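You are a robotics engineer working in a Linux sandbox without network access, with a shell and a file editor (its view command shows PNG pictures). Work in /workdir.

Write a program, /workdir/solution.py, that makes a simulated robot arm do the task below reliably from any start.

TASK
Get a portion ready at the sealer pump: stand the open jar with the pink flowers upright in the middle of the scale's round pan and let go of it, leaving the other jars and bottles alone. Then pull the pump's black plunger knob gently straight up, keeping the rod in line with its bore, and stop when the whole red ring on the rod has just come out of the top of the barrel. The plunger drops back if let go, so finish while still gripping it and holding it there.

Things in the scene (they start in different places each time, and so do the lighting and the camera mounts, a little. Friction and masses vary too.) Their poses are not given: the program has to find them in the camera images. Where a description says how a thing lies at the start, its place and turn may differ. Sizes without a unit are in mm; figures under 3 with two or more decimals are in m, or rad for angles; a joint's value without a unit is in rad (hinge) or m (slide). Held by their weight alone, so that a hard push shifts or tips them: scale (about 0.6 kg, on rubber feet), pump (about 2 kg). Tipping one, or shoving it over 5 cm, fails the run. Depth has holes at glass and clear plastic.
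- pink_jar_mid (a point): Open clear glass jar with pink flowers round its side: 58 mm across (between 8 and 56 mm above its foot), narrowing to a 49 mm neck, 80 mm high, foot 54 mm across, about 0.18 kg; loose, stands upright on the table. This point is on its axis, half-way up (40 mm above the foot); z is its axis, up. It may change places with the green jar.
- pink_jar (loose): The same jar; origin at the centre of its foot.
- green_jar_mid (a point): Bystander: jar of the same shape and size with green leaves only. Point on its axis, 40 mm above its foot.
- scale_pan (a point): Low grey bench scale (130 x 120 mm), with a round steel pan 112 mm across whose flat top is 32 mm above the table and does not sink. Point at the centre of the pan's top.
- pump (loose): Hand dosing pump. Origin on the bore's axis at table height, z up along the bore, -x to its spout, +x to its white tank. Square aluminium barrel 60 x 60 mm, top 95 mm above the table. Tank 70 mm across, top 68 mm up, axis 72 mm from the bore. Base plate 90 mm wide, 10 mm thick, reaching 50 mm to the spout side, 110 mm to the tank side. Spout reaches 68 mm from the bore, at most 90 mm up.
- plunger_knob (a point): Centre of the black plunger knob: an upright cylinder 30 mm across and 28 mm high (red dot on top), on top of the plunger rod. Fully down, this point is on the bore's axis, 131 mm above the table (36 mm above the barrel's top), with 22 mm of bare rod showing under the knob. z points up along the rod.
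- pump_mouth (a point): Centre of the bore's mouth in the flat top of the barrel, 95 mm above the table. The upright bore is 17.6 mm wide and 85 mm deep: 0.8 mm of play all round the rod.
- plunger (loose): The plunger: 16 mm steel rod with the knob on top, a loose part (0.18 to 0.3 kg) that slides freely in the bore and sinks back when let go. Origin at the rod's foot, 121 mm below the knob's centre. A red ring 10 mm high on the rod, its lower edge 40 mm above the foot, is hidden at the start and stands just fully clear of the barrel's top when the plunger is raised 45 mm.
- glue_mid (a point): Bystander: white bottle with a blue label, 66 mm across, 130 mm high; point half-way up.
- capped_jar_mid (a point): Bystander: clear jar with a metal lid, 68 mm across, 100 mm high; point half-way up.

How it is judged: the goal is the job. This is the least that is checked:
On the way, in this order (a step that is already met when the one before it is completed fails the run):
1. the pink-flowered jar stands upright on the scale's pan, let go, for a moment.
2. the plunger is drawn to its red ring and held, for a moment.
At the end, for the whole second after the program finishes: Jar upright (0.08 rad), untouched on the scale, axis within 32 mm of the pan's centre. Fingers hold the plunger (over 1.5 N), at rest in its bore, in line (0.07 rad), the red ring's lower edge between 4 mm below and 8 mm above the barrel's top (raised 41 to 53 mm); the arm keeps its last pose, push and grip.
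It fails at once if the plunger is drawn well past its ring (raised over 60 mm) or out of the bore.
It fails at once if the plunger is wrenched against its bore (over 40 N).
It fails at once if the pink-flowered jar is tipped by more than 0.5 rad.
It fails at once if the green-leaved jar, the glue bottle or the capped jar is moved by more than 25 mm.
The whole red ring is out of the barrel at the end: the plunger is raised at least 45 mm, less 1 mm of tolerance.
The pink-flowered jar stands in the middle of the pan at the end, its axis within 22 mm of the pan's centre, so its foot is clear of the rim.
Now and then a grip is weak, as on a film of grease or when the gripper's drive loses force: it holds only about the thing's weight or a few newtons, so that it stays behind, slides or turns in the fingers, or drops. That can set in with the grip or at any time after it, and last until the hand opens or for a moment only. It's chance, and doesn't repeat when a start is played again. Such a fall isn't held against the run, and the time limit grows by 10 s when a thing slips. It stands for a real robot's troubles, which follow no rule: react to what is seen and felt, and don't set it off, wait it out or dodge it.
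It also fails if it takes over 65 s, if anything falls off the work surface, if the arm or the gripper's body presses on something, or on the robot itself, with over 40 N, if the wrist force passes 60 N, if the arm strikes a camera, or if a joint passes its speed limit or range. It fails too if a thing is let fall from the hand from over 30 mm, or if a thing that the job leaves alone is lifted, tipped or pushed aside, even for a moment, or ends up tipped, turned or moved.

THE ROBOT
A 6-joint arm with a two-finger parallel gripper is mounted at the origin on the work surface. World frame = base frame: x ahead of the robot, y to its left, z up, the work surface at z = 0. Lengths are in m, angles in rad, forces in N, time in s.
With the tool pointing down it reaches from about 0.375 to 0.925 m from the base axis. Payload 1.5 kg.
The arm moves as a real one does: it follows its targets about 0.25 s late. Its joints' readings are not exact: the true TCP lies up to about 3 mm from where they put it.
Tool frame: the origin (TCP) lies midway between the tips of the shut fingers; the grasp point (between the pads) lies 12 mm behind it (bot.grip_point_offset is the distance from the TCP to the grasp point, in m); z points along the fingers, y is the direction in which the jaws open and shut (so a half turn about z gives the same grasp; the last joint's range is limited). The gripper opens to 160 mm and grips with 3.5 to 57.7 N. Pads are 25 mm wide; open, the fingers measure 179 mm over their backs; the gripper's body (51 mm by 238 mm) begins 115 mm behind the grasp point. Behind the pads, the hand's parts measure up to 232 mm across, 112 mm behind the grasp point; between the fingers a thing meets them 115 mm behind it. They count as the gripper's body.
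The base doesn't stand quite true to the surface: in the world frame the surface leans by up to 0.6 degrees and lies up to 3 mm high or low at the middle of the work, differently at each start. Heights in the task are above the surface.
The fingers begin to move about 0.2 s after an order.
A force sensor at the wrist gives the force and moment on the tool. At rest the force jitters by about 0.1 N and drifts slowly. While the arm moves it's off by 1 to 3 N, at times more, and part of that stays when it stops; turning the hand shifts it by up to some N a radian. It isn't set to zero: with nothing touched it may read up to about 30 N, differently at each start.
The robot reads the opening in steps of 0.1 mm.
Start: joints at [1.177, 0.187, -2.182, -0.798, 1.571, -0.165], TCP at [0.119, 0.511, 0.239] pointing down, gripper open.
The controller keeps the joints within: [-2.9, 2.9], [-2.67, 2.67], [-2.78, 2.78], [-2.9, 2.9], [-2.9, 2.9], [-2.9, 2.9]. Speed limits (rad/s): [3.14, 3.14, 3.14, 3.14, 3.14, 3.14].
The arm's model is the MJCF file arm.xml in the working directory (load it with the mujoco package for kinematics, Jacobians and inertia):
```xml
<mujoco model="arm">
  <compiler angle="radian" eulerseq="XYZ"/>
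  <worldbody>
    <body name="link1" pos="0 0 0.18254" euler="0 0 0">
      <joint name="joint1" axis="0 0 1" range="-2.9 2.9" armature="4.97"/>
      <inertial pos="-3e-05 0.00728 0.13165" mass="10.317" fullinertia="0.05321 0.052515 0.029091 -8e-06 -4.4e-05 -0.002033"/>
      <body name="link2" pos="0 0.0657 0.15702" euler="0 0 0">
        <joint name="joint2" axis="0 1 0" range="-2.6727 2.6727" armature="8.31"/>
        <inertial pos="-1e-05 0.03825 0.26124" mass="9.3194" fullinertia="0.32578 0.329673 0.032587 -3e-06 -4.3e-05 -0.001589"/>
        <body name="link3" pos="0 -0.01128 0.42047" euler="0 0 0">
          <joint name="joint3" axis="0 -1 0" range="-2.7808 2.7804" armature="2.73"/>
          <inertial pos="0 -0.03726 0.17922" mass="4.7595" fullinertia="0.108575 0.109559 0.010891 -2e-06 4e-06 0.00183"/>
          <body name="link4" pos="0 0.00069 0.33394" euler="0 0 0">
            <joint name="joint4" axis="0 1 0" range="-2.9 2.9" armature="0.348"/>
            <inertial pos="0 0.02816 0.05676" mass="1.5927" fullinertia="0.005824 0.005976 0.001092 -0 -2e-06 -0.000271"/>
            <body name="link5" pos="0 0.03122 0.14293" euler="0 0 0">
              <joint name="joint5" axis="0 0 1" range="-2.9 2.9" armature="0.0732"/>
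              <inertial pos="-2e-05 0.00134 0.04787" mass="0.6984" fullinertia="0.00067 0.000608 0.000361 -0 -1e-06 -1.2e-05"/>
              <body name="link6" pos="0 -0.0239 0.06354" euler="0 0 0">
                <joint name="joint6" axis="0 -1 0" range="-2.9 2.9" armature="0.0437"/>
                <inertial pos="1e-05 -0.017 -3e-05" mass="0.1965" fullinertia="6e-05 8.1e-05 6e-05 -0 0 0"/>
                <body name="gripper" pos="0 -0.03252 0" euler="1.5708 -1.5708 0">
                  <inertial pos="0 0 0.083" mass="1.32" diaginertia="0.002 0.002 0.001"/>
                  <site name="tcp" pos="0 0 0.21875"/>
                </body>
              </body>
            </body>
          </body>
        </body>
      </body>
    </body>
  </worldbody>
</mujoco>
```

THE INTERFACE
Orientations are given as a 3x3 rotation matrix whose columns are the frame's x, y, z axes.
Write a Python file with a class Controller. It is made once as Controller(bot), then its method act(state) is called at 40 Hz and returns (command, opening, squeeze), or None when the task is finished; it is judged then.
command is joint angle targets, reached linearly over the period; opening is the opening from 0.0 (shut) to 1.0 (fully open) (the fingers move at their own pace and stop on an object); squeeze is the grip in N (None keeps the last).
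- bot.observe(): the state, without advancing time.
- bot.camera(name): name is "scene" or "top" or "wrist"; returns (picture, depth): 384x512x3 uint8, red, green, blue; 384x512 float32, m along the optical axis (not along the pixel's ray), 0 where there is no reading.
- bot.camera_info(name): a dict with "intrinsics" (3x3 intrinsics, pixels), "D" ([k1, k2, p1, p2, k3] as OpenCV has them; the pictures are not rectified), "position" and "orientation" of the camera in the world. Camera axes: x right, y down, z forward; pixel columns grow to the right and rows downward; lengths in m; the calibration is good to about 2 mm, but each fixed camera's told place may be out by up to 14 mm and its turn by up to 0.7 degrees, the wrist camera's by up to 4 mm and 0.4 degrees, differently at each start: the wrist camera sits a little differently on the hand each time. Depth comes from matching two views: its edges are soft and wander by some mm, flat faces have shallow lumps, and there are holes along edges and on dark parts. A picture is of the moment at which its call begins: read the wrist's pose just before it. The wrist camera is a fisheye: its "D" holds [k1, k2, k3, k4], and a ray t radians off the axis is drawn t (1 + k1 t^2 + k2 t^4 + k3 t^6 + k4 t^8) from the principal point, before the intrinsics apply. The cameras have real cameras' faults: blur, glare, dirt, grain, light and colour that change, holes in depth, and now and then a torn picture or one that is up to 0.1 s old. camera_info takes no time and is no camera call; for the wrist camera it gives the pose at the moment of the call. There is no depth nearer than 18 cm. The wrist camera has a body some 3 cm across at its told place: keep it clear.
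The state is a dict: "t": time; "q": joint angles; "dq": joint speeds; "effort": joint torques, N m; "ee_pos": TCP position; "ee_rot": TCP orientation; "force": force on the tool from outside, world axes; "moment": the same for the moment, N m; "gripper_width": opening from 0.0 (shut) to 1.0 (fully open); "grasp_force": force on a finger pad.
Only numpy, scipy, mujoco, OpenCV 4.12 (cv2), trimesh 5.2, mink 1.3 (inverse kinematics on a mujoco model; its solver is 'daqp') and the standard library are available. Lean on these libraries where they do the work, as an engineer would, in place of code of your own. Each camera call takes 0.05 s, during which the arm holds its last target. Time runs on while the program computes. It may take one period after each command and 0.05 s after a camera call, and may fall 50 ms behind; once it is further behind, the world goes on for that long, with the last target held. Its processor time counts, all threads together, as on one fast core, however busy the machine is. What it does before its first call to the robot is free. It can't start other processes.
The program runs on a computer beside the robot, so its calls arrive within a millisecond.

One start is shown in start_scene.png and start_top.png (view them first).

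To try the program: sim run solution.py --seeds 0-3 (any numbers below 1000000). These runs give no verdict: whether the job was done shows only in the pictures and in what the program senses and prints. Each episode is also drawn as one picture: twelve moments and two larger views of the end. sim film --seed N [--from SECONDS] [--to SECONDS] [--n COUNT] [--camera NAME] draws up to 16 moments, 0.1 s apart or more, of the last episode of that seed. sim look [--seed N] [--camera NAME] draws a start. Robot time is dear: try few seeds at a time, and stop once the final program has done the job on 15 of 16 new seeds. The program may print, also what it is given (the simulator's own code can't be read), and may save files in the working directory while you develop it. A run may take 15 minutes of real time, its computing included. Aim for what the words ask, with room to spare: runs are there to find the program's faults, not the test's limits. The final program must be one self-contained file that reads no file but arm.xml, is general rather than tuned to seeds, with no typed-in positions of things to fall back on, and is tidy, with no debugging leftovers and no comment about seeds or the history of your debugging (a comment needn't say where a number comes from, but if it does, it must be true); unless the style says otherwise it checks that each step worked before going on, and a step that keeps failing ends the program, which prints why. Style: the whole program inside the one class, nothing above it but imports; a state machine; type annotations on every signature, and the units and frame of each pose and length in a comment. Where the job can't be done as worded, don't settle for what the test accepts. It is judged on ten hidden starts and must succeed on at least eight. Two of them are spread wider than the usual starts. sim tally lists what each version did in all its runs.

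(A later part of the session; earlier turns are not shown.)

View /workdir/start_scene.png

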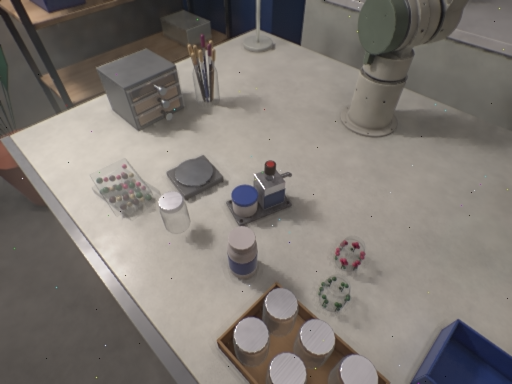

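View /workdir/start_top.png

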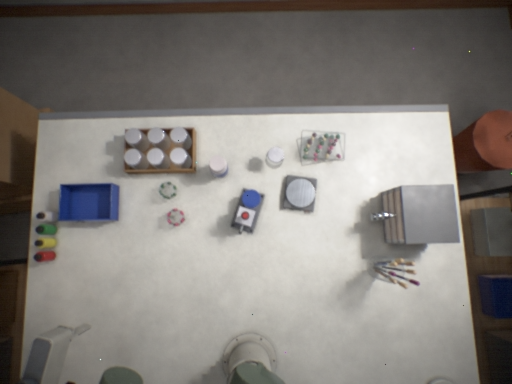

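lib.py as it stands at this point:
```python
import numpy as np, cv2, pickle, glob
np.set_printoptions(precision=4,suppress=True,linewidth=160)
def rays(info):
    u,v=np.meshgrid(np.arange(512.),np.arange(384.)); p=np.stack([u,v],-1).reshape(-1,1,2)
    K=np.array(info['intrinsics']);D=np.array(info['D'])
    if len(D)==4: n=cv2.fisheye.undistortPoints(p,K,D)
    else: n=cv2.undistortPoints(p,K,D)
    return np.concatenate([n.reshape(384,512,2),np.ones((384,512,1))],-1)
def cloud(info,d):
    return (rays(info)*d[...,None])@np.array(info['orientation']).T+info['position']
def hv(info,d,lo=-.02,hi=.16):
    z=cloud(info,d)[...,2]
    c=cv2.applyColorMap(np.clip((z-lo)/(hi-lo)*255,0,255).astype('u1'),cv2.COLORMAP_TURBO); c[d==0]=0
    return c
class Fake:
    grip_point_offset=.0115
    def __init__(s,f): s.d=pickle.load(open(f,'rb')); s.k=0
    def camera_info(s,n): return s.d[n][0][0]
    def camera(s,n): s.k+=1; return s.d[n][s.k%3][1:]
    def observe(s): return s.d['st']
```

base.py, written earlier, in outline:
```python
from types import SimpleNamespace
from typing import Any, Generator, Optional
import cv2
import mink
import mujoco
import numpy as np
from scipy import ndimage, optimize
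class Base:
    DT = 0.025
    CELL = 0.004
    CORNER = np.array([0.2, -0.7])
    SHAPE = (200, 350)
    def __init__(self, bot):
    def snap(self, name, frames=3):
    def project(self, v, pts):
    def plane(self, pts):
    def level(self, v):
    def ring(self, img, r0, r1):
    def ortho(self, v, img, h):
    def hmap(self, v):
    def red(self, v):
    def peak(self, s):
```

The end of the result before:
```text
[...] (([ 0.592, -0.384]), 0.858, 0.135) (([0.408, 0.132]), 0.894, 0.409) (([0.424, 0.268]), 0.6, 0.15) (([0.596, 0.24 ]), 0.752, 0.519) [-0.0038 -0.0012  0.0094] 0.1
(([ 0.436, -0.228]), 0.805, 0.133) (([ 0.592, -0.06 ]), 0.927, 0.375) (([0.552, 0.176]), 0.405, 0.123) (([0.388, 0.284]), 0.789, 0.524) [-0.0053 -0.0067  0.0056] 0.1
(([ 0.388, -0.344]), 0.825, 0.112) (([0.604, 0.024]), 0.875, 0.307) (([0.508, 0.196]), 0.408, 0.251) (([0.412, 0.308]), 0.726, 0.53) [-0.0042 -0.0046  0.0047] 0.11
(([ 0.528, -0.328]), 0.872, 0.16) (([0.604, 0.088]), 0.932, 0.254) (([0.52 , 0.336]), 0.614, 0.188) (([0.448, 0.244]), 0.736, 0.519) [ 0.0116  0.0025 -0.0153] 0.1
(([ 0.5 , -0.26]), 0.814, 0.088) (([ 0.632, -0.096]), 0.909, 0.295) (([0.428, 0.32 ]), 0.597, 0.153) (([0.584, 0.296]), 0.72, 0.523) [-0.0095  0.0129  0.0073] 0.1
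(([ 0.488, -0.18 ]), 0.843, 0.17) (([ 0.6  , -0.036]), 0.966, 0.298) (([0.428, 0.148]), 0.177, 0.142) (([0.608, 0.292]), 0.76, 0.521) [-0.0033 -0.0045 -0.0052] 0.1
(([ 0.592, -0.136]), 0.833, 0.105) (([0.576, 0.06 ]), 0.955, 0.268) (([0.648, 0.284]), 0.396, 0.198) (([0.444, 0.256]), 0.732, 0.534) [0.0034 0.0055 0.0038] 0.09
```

```bash
cd /workdir; cp base.py ex.py; cat >> ex.py <<'E'

import pickle, time
class Controller(Base):
    def __init__(s,bot):
        super().__init__(bot); s.st=bot.observe(); s.q=np.array(s.st['q']); s.arm.update(s.q)
        s.pos=np.array(s.st['ee_pos']); R=s.st['ee_rot']; s.yaw=np.arctan2(R[1,0],R[0,0]); s.open=1.; s.log=[]; s.pics={}
        s.g=s.run()
    def act(s,st):
        s.st=st; s.log.append((st,s.pos.copy(),s.yaw,s.q.copy(),s.open))
        try: next(s.g)
        except StopIteration:
            pickle.dump((s.log,s.pics),open(f'data/e_{time.time():.2f}.pkl','wb')); return None
        c,n=np.cos(s.yaw),np.sin(s.yaw)
        s.task.set_target(mink.SE3.from_rotation_and_translation(mink.SO3.from_matrix(np.array([[c,n,0],[n,-c,0],[0,0,-1]])),s.pos))
        for _ in range(3):
            s.arm.integrate_inplace(mink.solve_ik(s.arm,[s.task],1.,'daqp',damping=1e-6,limits=s.limits),1.)
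        s.q=s.arm.q.copy()
        return s.q,s.open,10.
    def move(s,p,yaw,v=.3):
        p0,y0=s.pos.copy(),s.yaw; p=np.array(p)
        n=int(max(np.linalg.norm(p-p0)/v,abs(yaw-y0)/1.1,.5)/s.DT)
        for k in range(1,n+1):
            u=k/n; u=u**3*(10-15*u+6*u*u); s.pos=p0+u*(p-p0); s.yaw=y0+u*(yaw-y0); yield
        for k in range(32): yield
    def pic(s,n):
        s.pics[n]=dict(st=s.bot.observe(),**{c:[(s.bot.camera_info(c),)+tuple(s.bot.camera(c)) for k in range(m)] for c,m in (('wrist',3),('scene',1))})
    def run(s):
        sc,kn,ja,gr,H,v=s.coarse(); s.pics['c']=(sc,kn,ja,gr)
        s.open=.6
        yield from s.move([*ja[0],.2],0); s.pic('jar20')
        yield from s.move([*ja[0],.11],0); s.pic('jar11')
        yield from s.move([*ja[0],.11],1.57); s.pic('jar11b')
        yield from s.move([*ja[0],.2],1.57)
        yield from s.move([*kn[0],.18],1.57); s.pic('knob+')
        yield from s.move([*kn[0],.18],-1.57); s.pic('knob-')
        s.open=0
        yield from s.move([*kn[0],.18],0); s.pic('knob0')
        s.open=1
        yield from s.move([*sc[0],.18],0); s.pic('sc18')
        yield from s.move([*sc[0],.10],0); s.pic('sc10')
E
sim run ex.py --seeds 4-5; python -c "
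from lib import *
log,P=pickle.load(open(sorted(glob.glob('data/e_*'))[0],'rb'))
T=[]
for k,d in P.items():
    if k=='c':continue
    i,im,de=d['wrist'][0]; sl=np.s_[130:280,175:365]
    T.append(cv2.resize(np.hstack([im[...,::-1][sl],hv(i,de)[sl]]),None,fx=2,fy=2,interpolation=0))
cv2.imwrite('pics/m.png',np.vstack([np.hstack(T[k:k+2]) for k in range(0,8,2)]))
for st,p,y,q,o in log[::10]: print(round(st['t'],2),p,(st['ee_pos']-p)*1e3,((st['q']-q)*1e3).round(1),st['force'].round(1),round(st['gripper_width'],3),round(st['grasp_force'],1))
"
```

View /workdir/pics/m.png

```text
seed 4: ran (21.27 s, 0.1 s of it while the program computed)
  peaks (forces smoothed over 0.04 s; joint_speed as a share of its limit): {'wrist_N': 2.47, 'joint_speed': 0.65}
seed 5: ran (21.34 s, 0.09 s of it while the program computed)
  peaks (forces smoothed over 0.04 s; joint_speed as a share of its limit): {'wrist_N': 2.81, 'joint_speed': 0.65}
seed 4 drawn, picture: /workdir/pics/film_16_4.png
seed 5 drawn, picture: /workdir/pics/film_16_5.png
2 run
0.0 [0.1166 0.5055 0.2311] [0. 0. 0.] [0. 0. 0. 0. 0. 0.] [ 1.5 -7.8 -1.5] 1.0 0.0
0.49 [0.13   0.5002 0.2301] [-13.6349   3.9242  -0.8604] [ 27.4   4.3  12.9  20.7   0.4 -11.3] [ 0.6 -7.5 -2.3] 0.973 0.0
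0.74 [0.1972 0.4736 0.2255] [-59.6309  23.5037   3.6507] [125.1  -2.5  15.2  19.9   0.7 -51.9] [-0.2 -7.5 -1.7] 0.674 0.0
0.99 [0.3142 0.4271 0.2173] [-105.5283   43.3787    7.7085] [ 211.5  -47.9  -32.7   15.2    0.6 -104.4] [-1.8 -5.4  0.6] 0.601 0.0
1.24 [0.4409 0.3769 0.2085] [-118.3882   49.7909    7.8864] [ 203.5 -100.2 -119.7  -17.2    0.2 -149.8] [-0.4 -7.  -1.4] 0.6 0.0
1.49 [0.5312 0.341  0.2023] [-88.0237  37.733    5.5505] [ 125.3  -96.6 -141.3  -42.6   -0.6 -138.8] [ 3.5 -9.  -1.3] 0.6 0.0
1.74 [0.563  0.3284 0.2001] [-35.8899  14.026    0.5579] [ 43.5 -41.7 -70.7 -25.5  -0.9 -64.3] [ 3.9 -9.1 -0.9] 0.6 0.0
1.99 [0.564 0.328 0.2  ] [-6.3645  1.4095 -1.3253] [  6.1  -5.8 -13.7  -4.9  -0.5 -11.3] [ 3.8 -8.8 -1.3] 0.6 0.0
2.24 [0.564 0.328 0.2  ] [-1.5799  0.8209  0.0519] [ 2.2 -1.7 -2.8 -0.8 -0.1 -1.4] [ 2.9 -8.5 -1.8] 0.6 0.0
2.49 [0.564 0.328 0.2  ] [-0.4576  0.3045  0.0415] [ 0.7 -0.5 -0.7 -0.1 -0.  -0.2] [ 3.2 -8.7 -1.8] 0.6 0.0
2.94 [0.564  0.328  0.1948] [-0.0293  0.0033  5.202 ] [ 0.  -9.1  5.1 14.2  0.   0. ] [ 3.  -8.6 -1.8] 0.6 0.0
3.19 [0.564  0.328  0.1247] [ 3.354   1.532  62.5125] [   0.2 -116.1   43.8  149.6    0.     0. ] [ 3.8 -9.3  1.8] 0.6 0.0
3.44 [0.564 0.328 0.11 ] [-1.0913 -0.6033 15.2787] [ -0.2 -34.2  10.4  52.9  -0.    0. ] [ 2.1 -8.9 -3.7] 0.6 0.0
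3.69 [0.564 0.328 0.11 ] [1.0147 0.2905 2.9958] [-0.2 -4.9  3.2  6.8 -0.   0. ] [ 3.4 -8.5 -1.6] 0.6 0.0
3.94 [0.564 0.328 0.11 ] [0.5814 0.1345 1.2728] [-0.2 -1.8  0.8  1.   0.   0. ] [ 3.1 -8.7 -1.7] 0.6 0.0
4.39 [0.564 0.328 0.11 ] [ 0.1176 -0.064   0.1138] [-0.2 -0.1  0.1  0.   0.   0.6] [ 3.2 -8.6 -1.6] 0.6 0.0
4.64 [0.564 0.328 0.11 ] [ 0.0668 -0.0815  0.0248] [-0.2 -0.   0.   0.   0.  92.7] [ 3.5 -8.4 -1.9] 0.6 0.0
4.89 [0.564 0.328 0.11 ] [ 0.0653 -0.0895  0.0118] [ -0.2  -0.    0.   -0.   -0.  309.4] [ 2.5 -7.5 -2.5] 0.6 0.0
5.14 [0.564 0.328 0.11 ] [ 0.0633 -0.0903  0.0108] [ -0.2  -0.    0.    0.   -0.  454.4] [ 3.7 -7.7 -1.1] 0.6 0.0
5.39 [0.564 0.328 0.11 ] [ 0.0678 -0.0927  0.0134] [ -0.2  -0.    0.    0.   -0.  403.1] [ 2.5 -7.3 -3. ] 0.6 0.0
5.64 [0.564 0.328 0.11 ] [ 0.0666 -0.0913  0.0149] [ -0.2  -0.    0.    0.   -0.  195.5] [ 1.  -7.9 -2. ] 0.6 0.0
5.89 [0.564 0.328 0.11 ] [ 0.0663 -0.0937  0.0115] [-0.2 -0.   0.   0.  -0.  37.3] [ 1.1 -8.2 -1.5] 0.6 0.0
6.14 [0.564 0.328 0.11 ] [ 0.0683 -0.0914  0.0148] [-0.2 -0.   0.  -0.  -0.   4.8] [ 1.3 -8.  -1.8] 0.6 0.0
6.39 [0.564 0.328 0.11 ] [ 0.0603 -0.0737  0.017 ] [-0.2 -0.   0.   0.   0.   0.6] [ 1.2 -8.2 -1.8] 0.6 0.0
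6.84 [0.564  0.328  0.1124] [ 0.0629 -0.0756 -2.3771] [-0.2  5.1 -0.8 -5.9  0.   0. ] [ 1.3 -8.3 -1.8] 0.6 0.0
7.09 [0.564  0.328  0.1788] [ -3.6041  -1.6619 -61.3934] [  -0.3  115.3  -39.7 -143.     0.1   -0. ] [-0.1 -8.6 -4.4] 0.6 0.0
7.34 [0.564 0.328 0.2  ] [  1.8647   0.752  -20.854 ] [ -0.   40.1 -18.9 -64.7   0.    0. ] [ 0.6 -8.   0.9] 0.6 0.0
7.59 [0.564 0.328 0.2  ] [-0.5729 -0.3396 -3.6923] [-0.2  5.4 -4.7 -8.9  0.   0. ] [ 1.2 -8.5 -2. ] 0.6 0.0
7.84 [0.564 0.328 0.2  ] [-0.4189 -0.2789 -1.5377] [-0.2  2.  -1.1 -1.2  0.   0. ] [ 1.1 -8.3 -2. ] 0.6 0.0
8.09 [0.564 0.328 0.2  ] [-0.121  -0.1297 -0.4311] [-0.1  0.5 -0.3 -0.1  0.   0. ] [ 1.4 -8.2 -1.8] 0.6 0.0
8.34 [0.5682 0.3009 0.1986] [-4.2092 26.5362  1.6424] [40.6 13.4 31.3 17.7  0.6 37.8] [ 1.1 -6.6 -1.8] 0.6 0.0
8.59 [0.5843 0.1982 0.1932] [-13.9772  91.1419   4.8607] [147.1  30.2  76.5  46.1   0.8 142.9] [ 1.7 -4.7 -1.9] 0.6 0.0
8.84 [0.6058 0.0607 0.1861] [-16.9729 125.653    7.1953] [208.5   0.8  33.9  32.5   0.4 205.8] [ 1.9 -6.4 -1.8] 0.6 0.0
9.09 [ 0.6207 -0.0349  0.1811] [-10.9347  92.5075   6.5456] [148.5 -28.5 -25.4   0.8  -0.6 150.8] [ 0.3 -9.4 -0.1] 0.6 0.0
9.34 [ 0.624 -0.056  0.18 ] [-3.1755 26.072   2.4893] [ 40.8 -13.2 -15.5  -4.3  -1.2  46.5] [ 2.6 -8.4 -1.6] 0.6 0.0
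9.59 [ 0.624 -0.056  0.18 ] [-0.5769  3.8885  0.6316] [ 6.  -2.8 -3.  -1.  -0.2  6.6] [ 1.  -8.7 -1.4] 0.6 0.0
9.84 [ 0.624 -0.056  0.18 ] [-0.0445  1.5055  0.214 ] [ 2.3 -0.7 -0.7 -0.2  0.   0.8] [ 1.1 -8.1 -1.7] 0.6 0.0
10.09 [ 0.624 -0.056  0.18 ] [-0.0053  0.4406  0.0416] [ 0.7 -0.2 -0.2 -0.1  0.   0.1] [ 1.3 -8.1 -1.7] 0.6 0.0
10.54 [ 0.624 -0.056  0.18 ] [ 0.0006  0.0198 -0.0012] [ 0.  -0.  -0.  -0.   0.  -9.7] [ 1.3 -8.  -1.8] 0.6 0.0
10.79 [ 0.624 -0.056  0.18 ] [0.0037 0.0129 0.0018] [ -0.   -0.   -0.   -0.    0.  -75.2] [ 1.5 -8.1 -1.9] 0.6 0.0
11.04 [ 0.624 -0.056  0.18 ] [ 0.0035  0.0115 -0.0001] [  -0.     0.    -0.    -0.     0.  -189.2] [ 1.4 -7.8 -1. ] 0.6 0.0
11.29 [ 0.624 -0.056  0.18 ] [ 0.0046  0.0083 -0.0002] [  -0.     0.     0.    -0.     0.  -314.4] [ 1.1 -6.9 -2.5] 0.6 0.0
11.54 [ 0.624 -0.056  0.18 ] [-0.0016  0.0181 -0.0038] [   0.    -0.    -0.     0.     0.1 -417.4] [ 2.1 -8.7 -1.5] 0.6 0.0
11.79 [ 0.624 -0.056  0.18 ] [-0.0002  0.0165 -0.0038] [  -0.     0.    -0.    -0.     0.1 -475.6] [ 2.  -8.5 -1.6] 0.6 0.0
12.04 [ 0.624 -0.056  0.18 ] [-0.0015  0.0169 -0.0055] [  -0.     0.    -0.     0.     0.1 -477.3] [ 3.4 -8.2 -1.8] 0.6 0.0
12.29 [ 0.624 -0.056  0.18 ] [-0.0008  0.0169 -0.007 ] [  -0.     0.    -0.    -0.     0.1 -422.2] [ 3.7 -8.5 -1.7] 0.6 0.0
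12.54 [ 0.624 -0.056  0.18 ] [ 0.0041  0.0215 -0.0038] [  -0.     0.    -0.    -0.     0.1 -320.9] [  3.7 -10.4  -2.2] 0.6 0.0
12.79 [ 0.624 -0.056  0.18 ] [ 0.0029  0.0266 -0.0008] [  -0.    -0.    -0.    -0.     0.1 -195.6] [  3.4 -10.6  -1.3] 0.6 0.0
13.04 [ 0.624 -0.056  0.18 ] [0.0051 0.0265 0.0007] [ -0.   -0.   -0.   -0.    0.1 -79.3] [  2.6 -10.5  -1.9] 0.6 0.0
13.29 [ 0.624 -0.056  0.18 ] [ 0.0026  0.0244 -0.0051] [ -0.    0.   -0.   -0.    0.1 -14.9] [  2.7 -10.4  -1.9] 0.6 0.0
13.54 [ 0.624 -0.056  0.18 ] [ 0.0051  0.0257 -0.0018] [-0.   0.  -0.  -0.   0.1 -1.9] [  2.7 -10.6  -1.8] 0.6 0.0
13.79 [ 0.624 -0.056  0.18 ] [ 0.0062  0.0279 -0.0015] [-0.   0.  -0.  -0.   0.1 -0.2] [  2.7 -10.8  -2. ] 0.6 0.0
14.24 [ 0.624 -0.056  0.18 ] [ 0.0035  0.0228 -0.0002] [-0.  -0.  -0.  -0.   0.1  0.6] [  2.8 -10.6  -1.8] 0.6 0.0
14.49 [ 0.624 -0.056  0.18 ] [ 0.0066  0.0237 -0.0007] [-0.   0.  -0.  -0.   0.1 92.8] [  2.9 -10.6  -1.8] 0.521 0.0
14.74 [ 0.624 -0.056  0.18 ] [ 0.0016  0.0236 -0.0055] [ -0.    0.   -0.   -0.    0.1 309.4] [ 3.1 -9.7 -1.6] 0.211 0.0
14.99 [ 0.624 -0.056  0.18 ] [ 0.0046  0.0243 -0.002 ] [ -0.    0.   -0.   -0.    0.1 454.4] [ 4.2 -9.1 -1.7] 0.004 0.0
15.24 [ 0.624 -0.056  0.18 ] [ 0.0011  0.0243 -0.0035] [ -0.   -0.   -0.    0.    0.1 403.1] [ 2.6 -9.5 -1.5] 0.003 0.0
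15.49 [ 0.624 -0.056  0.18 ] [-0.0013  0.0235 -0.0057] [  0.    0.   -0.   -0.    0.1 195.6] [ 2.5 -9.  -2.3] 0.003 0.0
15.74 [ 0.624 -0.056  0.18 ] [-0.0041  0.0185 -0.0092] [-0.   0.  -0.   0.   0.1 37.3] [ 3.1 -8.6 -2.2] 0.003 0.0
15.99 [ 0.624 -0.056  0.18 ] [-0.0008  0.0171 -0.0066] [-0.   0.  -0.   0.   0.1  4.8] [ 3.  -8.7 -1.7] 0.003 0.0
16.24 [ 0.624 -0.056  0.18 ] [-0.0015  0.018  -0.0042] [-0.  -0.  -0.  -0.   0.1  0.5] [ 3.3 -8.7 -1.9] 0.003 0.0
16.69 [ 0.6228 -0.0567  0.18  ] [ 1.162   0.6573 -0.0045] [ 1.5  1.8  3.5  1.7 -0.   1.5] [ 3.2 -8.5 -1.9] 0.003 0.0
16.94 [ 0.5652 -0.0892  0.18  ] [52.0619 29.2549 -0.451 ] [ 71.2  80.  148.5  68.7   0.7  69.1] [ 5.  -7.2 -1.6] 0.111 0.0
17.19 [ 0.4456 -0.1567  0.18  ] [106.7963  57.2039   0.5755] [189.1 147.1 256.6 108.6   0.5 185.2] [ 5.8 -8.5 -2.7] 0.424 0.0
17.44 [ 0.3786 -0.1945  0.18  ] [66.8035 31.9033  1.8698] [146.5  81.3 133.8  51.   -1.3 147.4] [ 1.4 -9.  -0.4] 0.741 0.0
17.69 [ 0.376 -0.196  0.18 ] [11.5225  3.668   2.0337] [24.9  9.6 22.8  9.8 -1.4 29.3] [ 1.6 -9.4 -2.5] 0.992 0.0
17.94 [ 0.376 -0.196  0.18 ] [2.2499 0.3853 0.5899] [ 4.3  1.6  4.4  1.5 -0.2  3.7] [ 3.2 -8.9 -2.1] 1.0 0.0
18.19 [ 0.376 -0.196  0.18 ] [0.615  0.28   0.0467] [ 1.5  0.6  1.   0.2 -0.   0.4] [ 3.2 -8.7 -1.6] 1.0 0.0
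18.64 [ 0.376  -0.196   0.1754] [ 0.0483 -0.0007  4.6451] [  0.1 -17.6   6.7  24.3  -0.   -0. ] [ 3.3 -8.6 -1.8] 1.0 0.0
18.89 [ 0.376 -0.196  0.113] [ 3.212  -2.3944 55.6411] [   0.4 -231.7   55.1  273.9    0.    -0. ] [ 2.5 -8.1  0.1] 1.0 0.0
19.14 [ 0.376 -0.196  0.1  ] [ 0.3483 -0.6075 14.596 ] [ -0.6 -73.1  15.8  94.2  -0.   -0. ] [ 3.  -8.4 -3.6] 1.0 0.0
19.39 [ 0.376 -0.196  0.1  ] [ 0.7142 -0.7672  1.6814] [-0.4 -8.2  4.2 12.9  0.   0. ] [ 3.3 -8.7 -1.8] 1.0 0.0
19.64 [ 0.376 -0.196  0.1  ] [ 0.6152 -0.6725  1.0744] [-0.3 -2.8  1.   1.6  0.  -0. ] [ 3.4 -8.5 -1.7] 1.0 0.0
```

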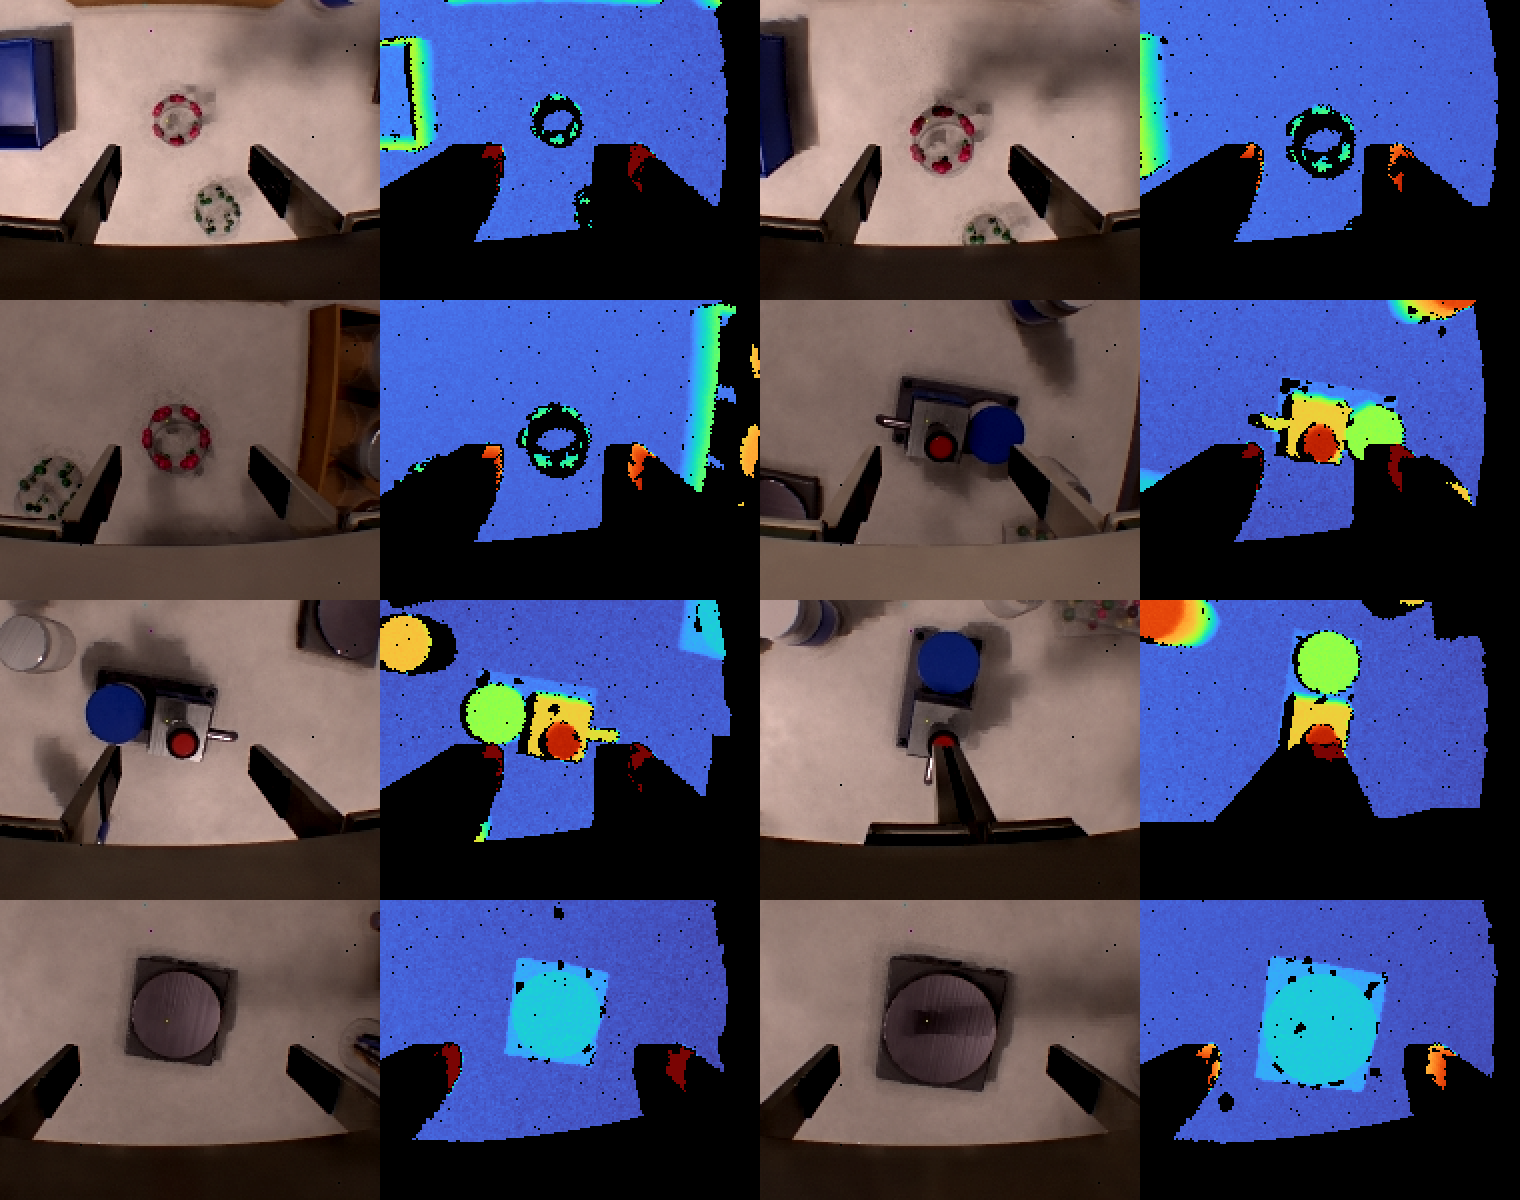

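```bash
cd /workdir; cat > an.py <<'E'
from lib import *; from base import *
for f in sorted(glob.glob('data/e_*')):
    log,P=pickle.load(open(f,'rb')); sc,kn,ja,gr=P.pop('c'); print(sc,kn,ja)
    for k,d in P.items():
        fk=Fake.__new__(Fake); fk.d=d; fk.k=0; b=Base(fk); v=b.snap('wrist')
        c={'j':ja,'k':kn,'s':sc}[k[0]][0]
        r=np.linalg.norm(v.xyz[...,:2]-c,axis=-1)
        v.plane=b.plane(v.xyz[v.seen&(r<.25)&(abs(v.xyz[...,2])<.03)]); v.height=v.xyz[...,2]-v.xyz[...,:2]@v.plane[:2]-v.plane[2]
        z0=v.plane@[*c,1]; red=b.red(v); print(k,'plane',v.plane[:2],round(z0,4),end=' ')
        def at(h): return (v.pos+v.rays*((z0+h-v.pos[2])/v.rays[...,2:]))[...,:2]
        if k[0]=='j':
            m=v.seen&(r<.06)&(red>.2)&(v.height>.01); p=v.xyz[m]
            s=optimize.least_squares(lambda x:np.linalg.norm(p[:,:2]-x[:2],axis=1)-x[2],[*c,.03],loss='soft_l1',f_scale=.002)
            g=at(.04); m2=(red>.2)&(np.linalg.norm(g-c,axis=-1)<.06); g=g[m2]
            s2=optimize.least_squares(lambda x:np.linalg.norm(g-x[:2],axis=1)-x[2],[*c,.03],loss='soft_l1',f_scale=.002)
            print(m.sum(),s.x,np.percentile(v.height[m],[5,25,50,75,95]),m2.sum(),s2.x,red[m].max())
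            a=np.degrees(np.arctan2(*(p[:,:2]-s.x[:2]).T[::-1])); print('    ',[(x,round(float(np.median(v.height[m][abs(a-x)<15]))*1e3)) for x in range(-165,180,30) if (abs(a-x)<15).sum()>3])
        if k[0]=='k':
            g=at(.145); n=np.linalg.norm(g-c,axis=-1)<.04; m=n&(red>.5*np.sort(red[n])[-30])
            print(m.sum(),g[m].mean(0),g[m].std(0)*2,np.median(v.height[m&v.seen]),np.median(v.height[v.seen&(r<.04)&(abs(v.height-.095)<.008)]),v.xyz[v.seen&(r<.035)&(abs(v.height-.145)<.006)].mean(0),red[m].mean())
        if k[0]=='s':
            m=v.seen&(r<.11)&(abs(v.height-.033)<.005);m2=v.seen&(r<.11)&(abs(v.height-.028)<.014)
            print(v.xyz[m].mean(0),v.xyz[m2].mean(0),np.median(v.height[m]),np.histogram(v.height[m2],np.arange(.014,.04,.002))[0])
E
python an.py
```

View /workdir/pics/film_16_5.png

```text
(array([ 0.376, -0.196]), 0.853, 0.155) (array([ 0.624, -0.056]), 0.921, 0.261) (array([0.564, 0.328]), 0.471, 0.2)
jar20 plane [-0.0019  0.0118] 0.0024 84 [0.566  0.3224 0.0292] [0.0344 0.0407 0.045  0.05   0.2147] 147 [0.5632 0.3246 0.0281] 0.7700535
     [(-165, 44), (-135, 45), (-105, 206), (-75, 204), (-45, 36), (15, 45), (45, 43), (75, 46), (165, 42)]
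jar11 plane [-0.0018  0.011 ] 0.0023 158 [0.566  0.3242 0.0286] [0.0341 0.0419 0.0449 0.05   0.1164] 276 [0.5632 0.3245 0.0284] 0.7779421
     [(-165, 44), (-135, 45), (-105, 51), (-75, 115), (-45, 43), (-15, 46), (15, 46), (45, 45), (75, 45), (105, 81), (135, 42), (165, 44)]
jar11b plane [-0.0027  0.0128] 0.0021 149 [0.5612 0.3308 0.0285] [0.0327 0.0419 0.0441 0.0489 0.0517] 328 [0.5618 0.3279 0.0286] 0.762421
     [(-165, 51), (-135, 43), (-105, 44), (-75, 44), (-45, 44), (-15, 45), (15, 41), (45, 46), (75, 43), (105, 44), (135, 46), (165, 43)]
knob+ plane [-0.0026  0.0112] -0.0011 105 [ 0.6243 -0.0545] [0.0101 0.0104] 0.14501591851587597 0.09450053249341936 [ 0.6237 -0.0529  0.1434] 0.6695075
knob- plane [-0.0013  0.0107] -0.001 155 [ 0.6211 -0.0595] [0.014  0.0125] 0.14489868604039666 0.09460578549874912 [ 0.6218 -0.0609  0.1435] 0.5453698
knob0 plane [-0.0014  0.0117] -0.0011 67 [ 0.6307 -0.059 ] [0.0064 0.0107] 0.1454061222574419 0.09456692100548325 [ 0.6342 -0.0578  0.143 ] 0.57156193
sc18 plane [-0.0004  0.0122] -0.0023 [ 0.3845 -0.198   0.0298] [ 0.3871 -0.1974  0.0265] 0.032155282427807214 [ 19  30  57 214 306  49  15  40 607 836  19   0]
sc10 plane [-0.0003  0.012 ] -0.0022 [ 0.3849 -0.1984  0.03  ] [ 0.3884 -0.1973  0.027 ] 0.03220515616937135 [  22   27   70  291  517   49   27   38  844 1516    5    1]
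(array([ 0.52 , -0.356]), 0.838, 0.126) (array([ 0.552, -0.088]), 0.818, 0.326) (array([0.544, 0.288]), 0.383, 0.119)
jar20 plane [-0.01    0.0019] 0.0005 153 [0.5507 0.274  0.0344] [0.0353 0.0452 0.2059 0.2208 0.2296] 106 [0.5498 0.2839 0.0279] 0.8348295
     [(-165, 44), (-105, 221), (-75, 218), (-45, 41), (-15, 45), (15, 40), (45, 45), (75, 45), (105, 208), (135, 43), (165, 46)]
jar11 plane [-0.0095  0.002 ] 0.0008 172 [0.5522 0.2814 0.0296] [0.0378 0.0433 0.0477 0.1154 0.1378] 219 [0.5496 0.2834 0.0282] 0.8234815
     [(-165, 44), (-135, 44), (-105, 120), (-75, 113), (-45, 48), (15, 45), (45, 44), (75, 48), (105, 118), (135, 47), (165, 44)]
jar11b plane [-0.0107 -0.0026] 0.0007 148 [0.5499 0.2865 0.0292] [0.036  0.0419 0.0452 0.0506 0.1336] 232 [0.5485 0.2835 0.0289] 0.823983
     [(-165, 49), (-105, 44), (-75, 42), (-45, 44), (-15, 131), (15, 82), (75, 45), (135, 45)]
knob+ plane [-0.0098 -0.0014] 0.0012 152 [ 0.5585 -0.093 ] [0.0126 0.0122] 0.14533609928799765 0.09468041487313895 [ 0.5587 -0.0909  0.1459] 0.59179294
knob- plane [-0.0049  0.0022] 0.0011 134 [ 0.5585 -0.0933] [0.0111 0.0117] 0.1453667251191829 0.0948066608414931 [ 0.5596 -0.0943  0.1459] 0.68360126
knob0 plane [-0.0091  0.0029] 0.0012 160 [ 0.5588 -0.0929] [0.0218 0.0136] 0.1455527328624108 0.09490958706990302 [ 0.5639 -0.0923  0.1462] 0.4673844
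sc18 plane [-0.0079  0.0035] 0.0019 [ 0.5313 -0.358   0.034 ] [ 0.534  -0.3572  0.0307] 0.03223353927803364 [ 13  28  56 217 358  47  20  36 553 952  18   0]
sc10 plane [-0.008   0.0032] 0.0021 [ 0.5322 -0.3582  0.0343] [ 0.5354 -0.3572  0.031 ] 0.03234837441586856 [  31   46   65  302  619   55   14   35  727 1753    5    1]
```

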